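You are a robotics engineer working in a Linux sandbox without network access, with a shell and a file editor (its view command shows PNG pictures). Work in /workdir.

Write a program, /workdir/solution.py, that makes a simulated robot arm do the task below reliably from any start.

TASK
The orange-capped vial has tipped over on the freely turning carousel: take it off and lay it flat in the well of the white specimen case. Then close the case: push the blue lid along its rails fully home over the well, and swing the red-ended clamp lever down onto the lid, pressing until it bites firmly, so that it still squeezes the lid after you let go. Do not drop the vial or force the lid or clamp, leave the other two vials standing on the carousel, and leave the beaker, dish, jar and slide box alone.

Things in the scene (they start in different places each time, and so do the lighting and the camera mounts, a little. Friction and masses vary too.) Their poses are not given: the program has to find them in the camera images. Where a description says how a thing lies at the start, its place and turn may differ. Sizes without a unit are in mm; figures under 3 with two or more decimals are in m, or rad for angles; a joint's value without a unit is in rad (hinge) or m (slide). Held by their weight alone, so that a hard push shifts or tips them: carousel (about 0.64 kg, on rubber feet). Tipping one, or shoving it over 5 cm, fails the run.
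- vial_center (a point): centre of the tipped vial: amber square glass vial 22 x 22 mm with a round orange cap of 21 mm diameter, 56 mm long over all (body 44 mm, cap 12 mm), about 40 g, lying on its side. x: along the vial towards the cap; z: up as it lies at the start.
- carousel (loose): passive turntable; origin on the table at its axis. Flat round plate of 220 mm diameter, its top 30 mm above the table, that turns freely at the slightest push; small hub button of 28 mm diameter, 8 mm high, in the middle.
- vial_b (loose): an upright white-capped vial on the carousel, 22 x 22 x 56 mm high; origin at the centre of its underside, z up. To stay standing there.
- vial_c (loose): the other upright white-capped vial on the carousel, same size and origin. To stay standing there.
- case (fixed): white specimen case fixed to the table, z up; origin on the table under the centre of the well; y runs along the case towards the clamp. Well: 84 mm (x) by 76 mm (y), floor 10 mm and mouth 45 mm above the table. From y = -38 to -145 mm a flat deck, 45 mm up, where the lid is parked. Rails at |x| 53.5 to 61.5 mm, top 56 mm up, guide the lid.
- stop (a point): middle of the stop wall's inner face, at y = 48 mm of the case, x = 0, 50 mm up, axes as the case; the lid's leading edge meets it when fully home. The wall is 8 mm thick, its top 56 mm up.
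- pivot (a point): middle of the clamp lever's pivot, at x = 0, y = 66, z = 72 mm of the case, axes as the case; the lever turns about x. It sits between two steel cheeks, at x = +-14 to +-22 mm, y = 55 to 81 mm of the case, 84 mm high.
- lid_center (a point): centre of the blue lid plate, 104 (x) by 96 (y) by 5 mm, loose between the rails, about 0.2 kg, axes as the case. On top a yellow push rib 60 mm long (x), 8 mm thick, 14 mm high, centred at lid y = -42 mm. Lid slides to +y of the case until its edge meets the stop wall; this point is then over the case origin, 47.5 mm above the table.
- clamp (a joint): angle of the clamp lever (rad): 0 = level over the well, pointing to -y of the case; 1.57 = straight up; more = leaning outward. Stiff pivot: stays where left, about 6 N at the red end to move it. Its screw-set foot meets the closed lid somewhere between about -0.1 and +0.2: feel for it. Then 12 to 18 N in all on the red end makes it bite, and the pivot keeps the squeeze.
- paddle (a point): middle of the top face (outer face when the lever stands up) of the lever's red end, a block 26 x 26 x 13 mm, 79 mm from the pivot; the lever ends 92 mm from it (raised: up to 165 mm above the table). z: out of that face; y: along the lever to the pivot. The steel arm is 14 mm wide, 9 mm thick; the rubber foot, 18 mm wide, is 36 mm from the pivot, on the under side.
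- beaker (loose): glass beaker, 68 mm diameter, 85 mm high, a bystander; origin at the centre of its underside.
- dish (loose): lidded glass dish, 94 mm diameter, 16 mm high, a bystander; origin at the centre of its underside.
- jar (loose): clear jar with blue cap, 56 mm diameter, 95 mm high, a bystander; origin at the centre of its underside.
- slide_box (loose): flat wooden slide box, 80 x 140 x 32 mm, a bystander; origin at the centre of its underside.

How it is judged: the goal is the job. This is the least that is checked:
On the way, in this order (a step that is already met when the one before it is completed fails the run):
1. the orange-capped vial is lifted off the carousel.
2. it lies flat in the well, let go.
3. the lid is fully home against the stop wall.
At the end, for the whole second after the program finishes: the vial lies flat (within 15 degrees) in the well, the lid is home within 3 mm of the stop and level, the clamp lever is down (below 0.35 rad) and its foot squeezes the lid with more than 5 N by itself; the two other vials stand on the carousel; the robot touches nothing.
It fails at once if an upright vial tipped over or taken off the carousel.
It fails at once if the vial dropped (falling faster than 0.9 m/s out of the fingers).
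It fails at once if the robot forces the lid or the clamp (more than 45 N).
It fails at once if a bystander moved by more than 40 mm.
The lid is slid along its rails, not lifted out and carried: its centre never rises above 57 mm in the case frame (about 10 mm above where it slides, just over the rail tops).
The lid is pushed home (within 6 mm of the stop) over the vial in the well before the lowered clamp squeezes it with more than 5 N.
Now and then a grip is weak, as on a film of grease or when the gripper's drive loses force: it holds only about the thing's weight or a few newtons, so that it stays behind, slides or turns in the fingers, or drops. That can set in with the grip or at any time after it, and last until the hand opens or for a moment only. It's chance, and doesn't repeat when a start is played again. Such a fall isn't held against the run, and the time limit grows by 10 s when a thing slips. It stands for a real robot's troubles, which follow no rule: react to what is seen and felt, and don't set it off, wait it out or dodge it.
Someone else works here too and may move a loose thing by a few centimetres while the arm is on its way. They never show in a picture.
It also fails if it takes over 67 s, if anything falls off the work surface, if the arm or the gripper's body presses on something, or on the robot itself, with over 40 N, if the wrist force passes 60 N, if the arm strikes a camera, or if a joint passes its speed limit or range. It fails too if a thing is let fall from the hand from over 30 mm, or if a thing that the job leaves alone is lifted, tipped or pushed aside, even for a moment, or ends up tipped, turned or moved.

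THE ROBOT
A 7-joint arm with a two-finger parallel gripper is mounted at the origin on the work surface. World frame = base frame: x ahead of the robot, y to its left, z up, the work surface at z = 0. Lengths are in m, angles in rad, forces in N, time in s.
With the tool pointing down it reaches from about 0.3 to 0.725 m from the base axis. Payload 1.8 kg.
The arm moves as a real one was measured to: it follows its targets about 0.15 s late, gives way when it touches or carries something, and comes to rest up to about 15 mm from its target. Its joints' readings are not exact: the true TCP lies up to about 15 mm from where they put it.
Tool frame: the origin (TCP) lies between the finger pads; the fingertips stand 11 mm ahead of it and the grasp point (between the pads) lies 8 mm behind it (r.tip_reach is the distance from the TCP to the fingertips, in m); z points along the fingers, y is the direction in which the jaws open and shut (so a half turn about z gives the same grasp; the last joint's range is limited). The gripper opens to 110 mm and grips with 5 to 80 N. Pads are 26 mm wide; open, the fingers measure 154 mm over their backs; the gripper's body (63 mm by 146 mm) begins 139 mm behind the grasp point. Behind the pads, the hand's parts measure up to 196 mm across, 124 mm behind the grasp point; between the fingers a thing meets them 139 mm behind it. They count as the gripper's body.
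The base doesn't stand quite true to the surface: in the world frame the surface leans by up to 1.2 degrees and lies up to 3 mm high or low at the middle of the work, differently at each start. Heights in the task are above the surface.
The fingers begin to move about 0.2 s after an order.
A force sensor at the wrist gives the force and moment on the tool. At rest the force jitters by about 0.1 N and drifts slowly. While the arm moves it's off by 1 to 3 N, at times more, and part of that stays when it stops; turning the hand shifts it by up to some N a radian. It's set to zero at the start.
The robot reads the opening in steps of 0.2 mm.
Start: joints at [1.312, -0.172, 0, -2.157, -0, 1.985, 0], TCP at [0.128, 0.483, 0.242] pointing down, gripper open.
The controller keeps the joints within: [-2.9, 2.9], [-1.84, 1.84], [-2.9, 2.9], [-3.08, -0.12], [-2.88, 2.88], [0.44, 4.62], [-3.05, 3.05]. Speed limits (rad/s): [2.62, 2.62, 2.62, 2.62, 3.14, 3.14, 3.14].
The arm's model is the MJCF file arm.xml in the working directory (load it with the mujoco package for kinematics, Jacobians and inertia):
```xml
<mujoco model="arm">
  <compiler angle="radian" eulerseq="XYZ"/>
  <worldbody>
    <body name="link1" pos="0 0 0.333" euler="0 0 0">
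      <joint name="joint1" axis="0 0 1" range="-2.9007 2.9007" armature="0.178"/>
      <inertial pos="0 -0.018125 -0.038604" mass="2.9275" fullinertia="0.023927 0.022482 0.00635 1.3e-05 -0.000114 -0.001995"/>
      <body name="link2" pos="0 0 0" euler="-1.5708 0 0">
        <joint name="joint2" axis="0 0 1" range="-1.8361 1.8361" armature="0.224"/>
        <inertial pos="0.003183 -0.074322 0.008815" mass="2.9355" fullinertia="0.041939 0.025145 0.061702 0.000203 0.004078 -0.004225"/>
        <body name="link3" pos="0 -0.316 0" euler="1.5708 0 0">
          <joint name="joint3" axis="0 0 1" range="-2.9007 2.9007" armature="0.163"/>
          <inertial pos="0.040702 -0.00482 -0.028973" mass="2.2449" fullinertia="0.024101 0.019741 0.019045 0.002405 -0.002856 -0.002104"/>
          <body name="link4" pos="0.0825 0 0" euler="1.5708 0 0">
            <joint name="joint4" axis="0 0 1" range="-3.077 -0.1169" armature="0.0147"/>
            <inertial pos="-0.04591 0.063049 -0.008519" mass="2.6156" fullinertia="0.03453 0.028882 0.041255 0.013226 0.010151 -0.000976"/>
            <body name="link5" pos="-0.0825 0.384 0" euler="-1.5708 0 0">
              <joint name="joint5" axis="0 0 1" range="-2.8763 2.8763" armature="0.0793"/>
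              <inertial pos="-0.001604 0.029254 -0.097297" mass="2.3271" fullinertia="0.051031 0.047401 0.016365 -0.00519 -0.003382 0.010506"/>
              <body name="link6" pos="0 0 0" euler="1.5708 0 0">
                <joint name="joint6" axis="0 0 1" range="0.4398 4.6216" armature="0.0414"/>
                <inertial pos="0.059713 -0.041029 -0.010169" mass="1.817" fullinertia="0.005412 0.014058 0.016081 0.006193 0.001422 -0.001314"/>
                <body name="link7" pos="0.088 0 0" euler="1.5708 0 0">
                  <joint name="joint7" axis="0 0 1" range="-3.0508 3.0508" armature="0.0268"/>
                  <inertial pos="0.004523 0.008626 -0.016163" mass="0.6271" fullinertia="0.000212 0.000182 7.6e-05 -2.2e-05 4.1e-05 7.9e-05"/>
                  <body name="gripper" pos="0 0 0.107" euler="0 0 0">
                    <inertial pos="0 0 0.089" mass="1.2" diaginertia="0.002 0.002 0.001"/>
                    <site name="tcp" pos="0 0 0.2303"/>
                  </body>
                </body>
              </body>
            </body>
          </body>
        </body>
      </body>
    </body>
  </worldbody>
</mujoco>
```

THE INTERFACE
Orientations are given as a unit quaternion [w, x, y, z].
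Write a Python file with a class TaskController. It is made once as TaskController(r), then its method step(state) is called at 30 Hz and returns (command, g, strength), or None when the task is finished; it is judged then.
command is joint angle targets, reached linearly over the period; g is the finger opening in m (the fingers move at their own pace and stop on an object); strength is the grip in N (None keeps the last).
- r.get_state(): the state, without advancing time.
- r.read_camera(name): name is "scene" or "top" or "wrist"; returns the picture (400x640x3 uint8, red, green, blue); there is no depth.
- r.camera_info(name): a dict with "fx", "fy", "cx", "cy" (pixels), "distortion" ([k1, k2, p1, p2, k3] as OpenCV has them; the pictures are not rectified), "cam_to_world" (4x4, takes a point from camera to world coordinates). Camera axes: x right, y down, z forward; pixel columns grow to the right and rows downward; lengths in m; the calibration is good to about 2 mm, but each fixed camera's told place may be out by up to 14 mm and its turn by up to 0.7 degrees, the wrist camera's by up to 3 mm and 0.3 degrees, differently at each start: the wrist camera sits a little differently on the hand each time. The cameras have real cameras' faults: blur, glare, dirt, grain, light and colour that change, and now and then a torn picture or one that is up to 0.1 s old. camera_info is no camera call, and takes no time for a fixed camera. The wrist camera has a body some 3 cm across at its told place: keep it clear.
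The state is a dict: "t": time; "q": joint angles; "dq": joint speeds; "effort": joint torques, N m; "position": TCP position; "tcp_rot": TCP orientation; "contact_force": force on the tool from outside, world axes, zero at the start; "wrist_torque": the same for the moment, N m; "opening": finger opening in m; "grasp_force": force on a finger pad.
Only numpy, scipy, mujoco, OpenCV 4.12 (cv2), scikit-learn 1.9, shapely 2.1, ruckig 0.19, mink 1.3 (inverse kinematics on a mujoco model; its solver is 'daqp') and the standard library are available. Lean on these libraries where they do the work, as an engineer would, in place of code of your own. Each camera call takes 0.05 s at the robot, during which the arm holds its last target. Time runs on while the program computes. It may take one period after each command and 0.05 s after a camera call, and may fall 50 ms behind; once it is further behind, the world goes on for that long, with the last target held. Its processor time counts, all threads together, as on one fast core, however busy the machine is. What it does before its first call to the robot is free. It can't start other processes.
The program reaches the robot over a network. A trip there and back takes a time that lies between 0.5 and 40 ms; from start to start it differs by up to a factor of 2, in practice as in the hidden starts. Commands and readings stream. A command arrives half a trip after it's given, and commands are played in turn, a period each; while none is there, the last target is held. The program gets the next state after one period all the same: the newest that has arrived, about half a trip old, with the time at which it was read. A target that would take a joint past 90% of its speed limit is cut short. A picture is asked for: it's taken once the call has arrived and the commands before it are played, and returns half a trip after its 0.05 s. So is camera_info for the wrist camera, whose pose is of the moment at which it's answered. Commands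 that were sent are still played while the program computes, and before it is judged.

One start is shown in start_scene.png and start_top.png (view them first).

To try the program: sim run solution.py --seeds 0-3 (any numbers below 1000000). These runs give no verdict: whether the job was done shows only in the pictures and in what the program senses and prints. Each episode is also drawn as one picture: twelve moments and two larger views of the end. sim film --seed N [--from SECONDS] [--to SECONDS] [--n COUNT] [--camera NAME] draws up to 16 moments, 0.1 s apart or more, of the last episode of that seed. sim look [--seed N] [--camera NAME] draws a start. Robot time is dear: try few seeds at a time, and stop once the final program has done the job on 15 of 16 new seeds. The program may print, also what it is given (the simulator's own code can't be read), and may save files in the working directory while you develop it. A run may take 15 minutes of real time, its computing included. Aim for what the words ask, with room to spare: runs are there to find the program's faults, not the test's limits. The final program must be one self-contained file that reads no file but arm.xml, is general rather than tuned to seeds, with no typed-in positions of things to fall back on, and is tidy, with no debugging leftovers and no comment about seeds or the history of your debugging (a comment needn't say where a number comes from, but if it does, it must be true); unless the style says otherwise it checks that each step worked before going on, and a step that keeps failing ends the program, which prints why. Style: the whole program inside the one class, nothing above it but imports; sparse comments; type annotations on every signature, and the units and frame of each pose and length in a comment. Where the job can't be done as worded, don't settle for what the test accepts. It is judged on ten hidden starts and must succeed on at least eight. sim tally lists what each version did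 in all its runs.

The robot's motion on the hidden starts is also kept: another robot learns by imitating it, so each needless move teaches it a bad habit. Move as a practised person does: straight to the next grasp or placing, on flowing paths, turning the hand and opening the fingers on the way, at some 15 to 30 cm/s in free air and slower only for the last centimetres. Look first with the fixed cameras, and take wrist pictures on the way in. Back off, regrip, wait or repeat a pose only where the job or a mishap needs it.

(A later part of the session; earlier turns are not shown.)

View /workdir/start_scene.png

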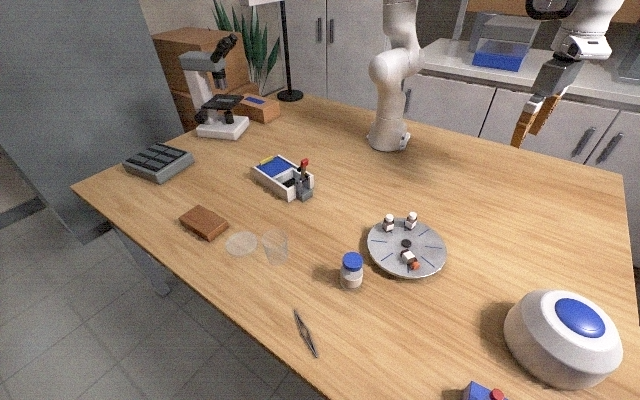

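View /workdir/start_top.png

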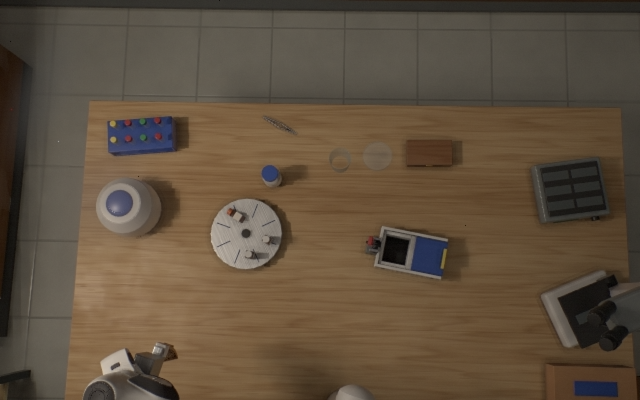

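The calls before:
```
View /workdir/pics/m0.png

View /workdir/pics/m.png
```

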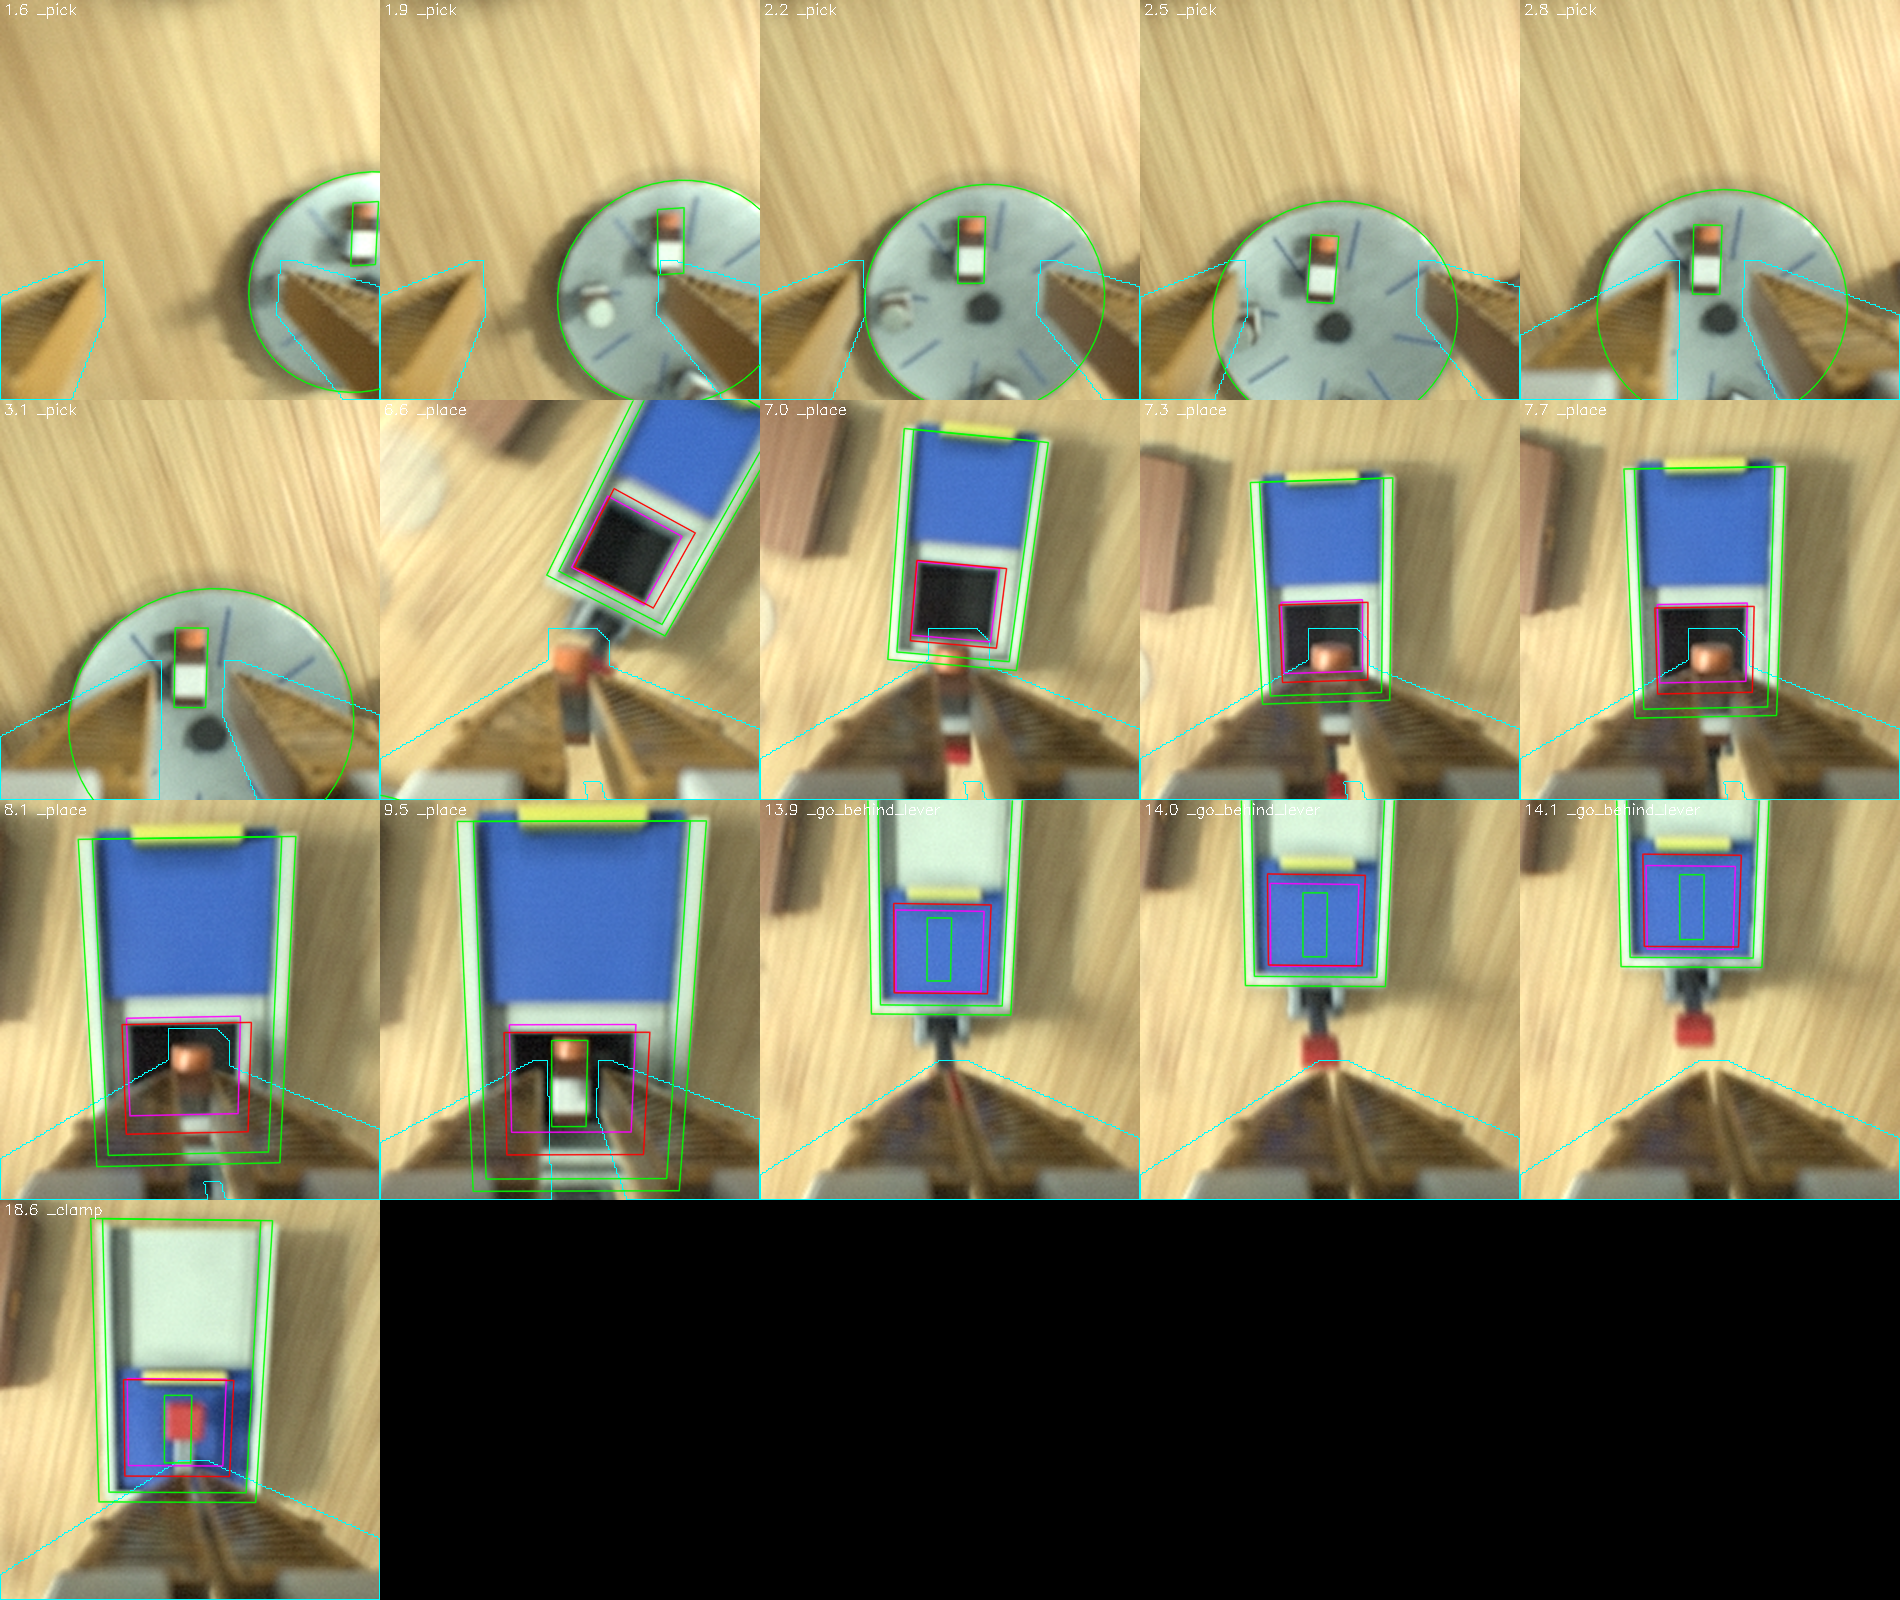

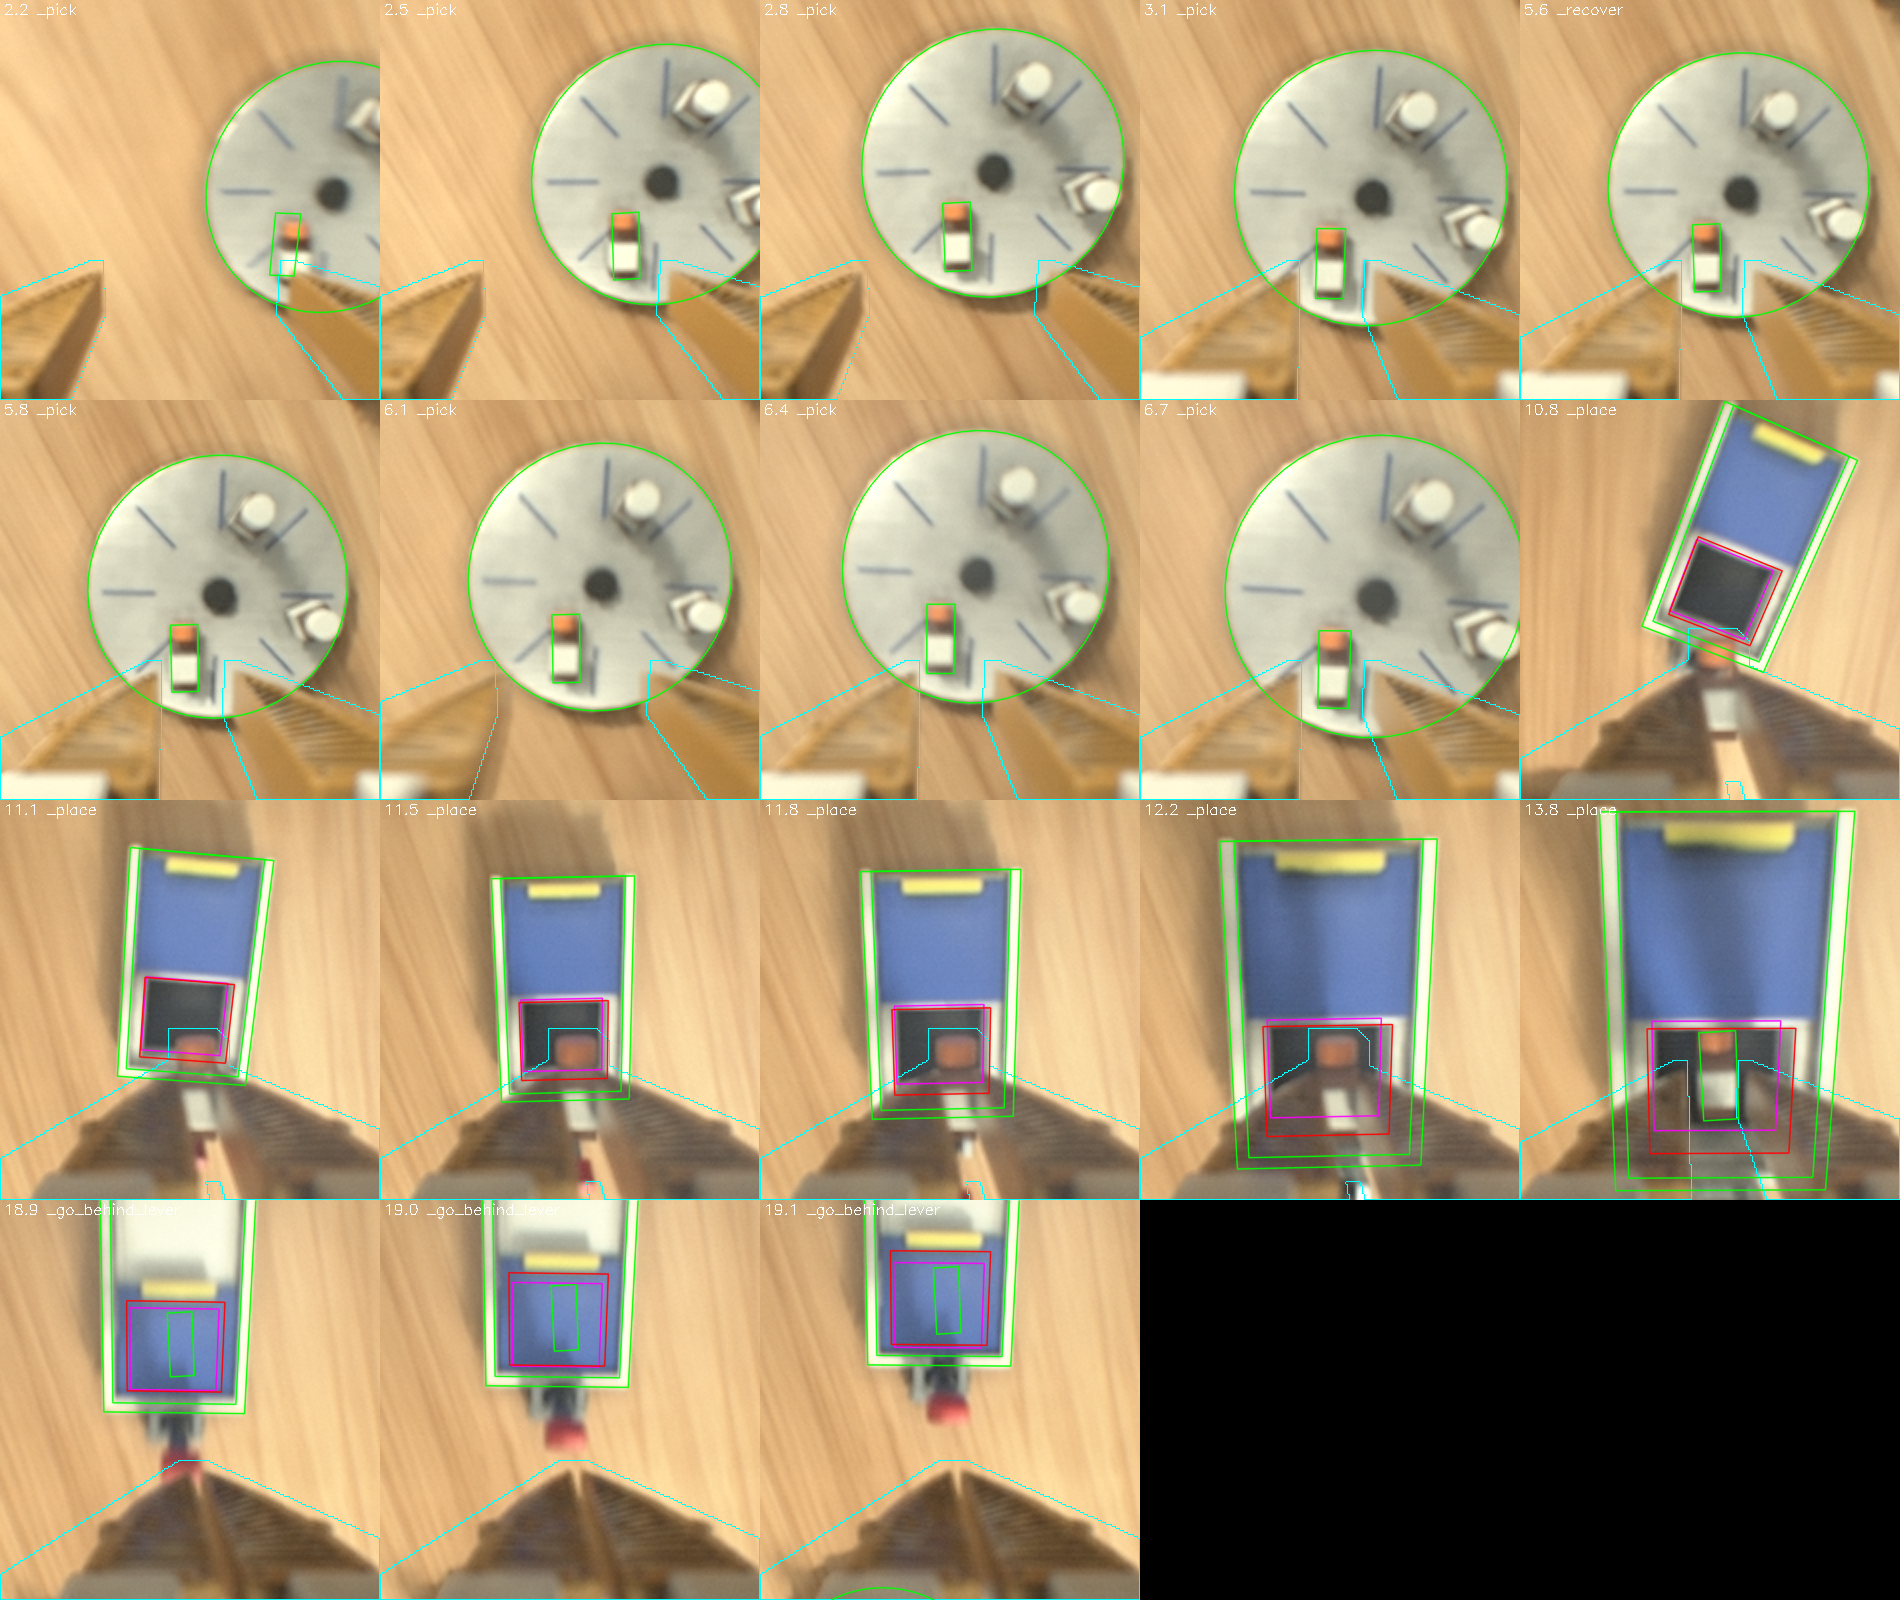

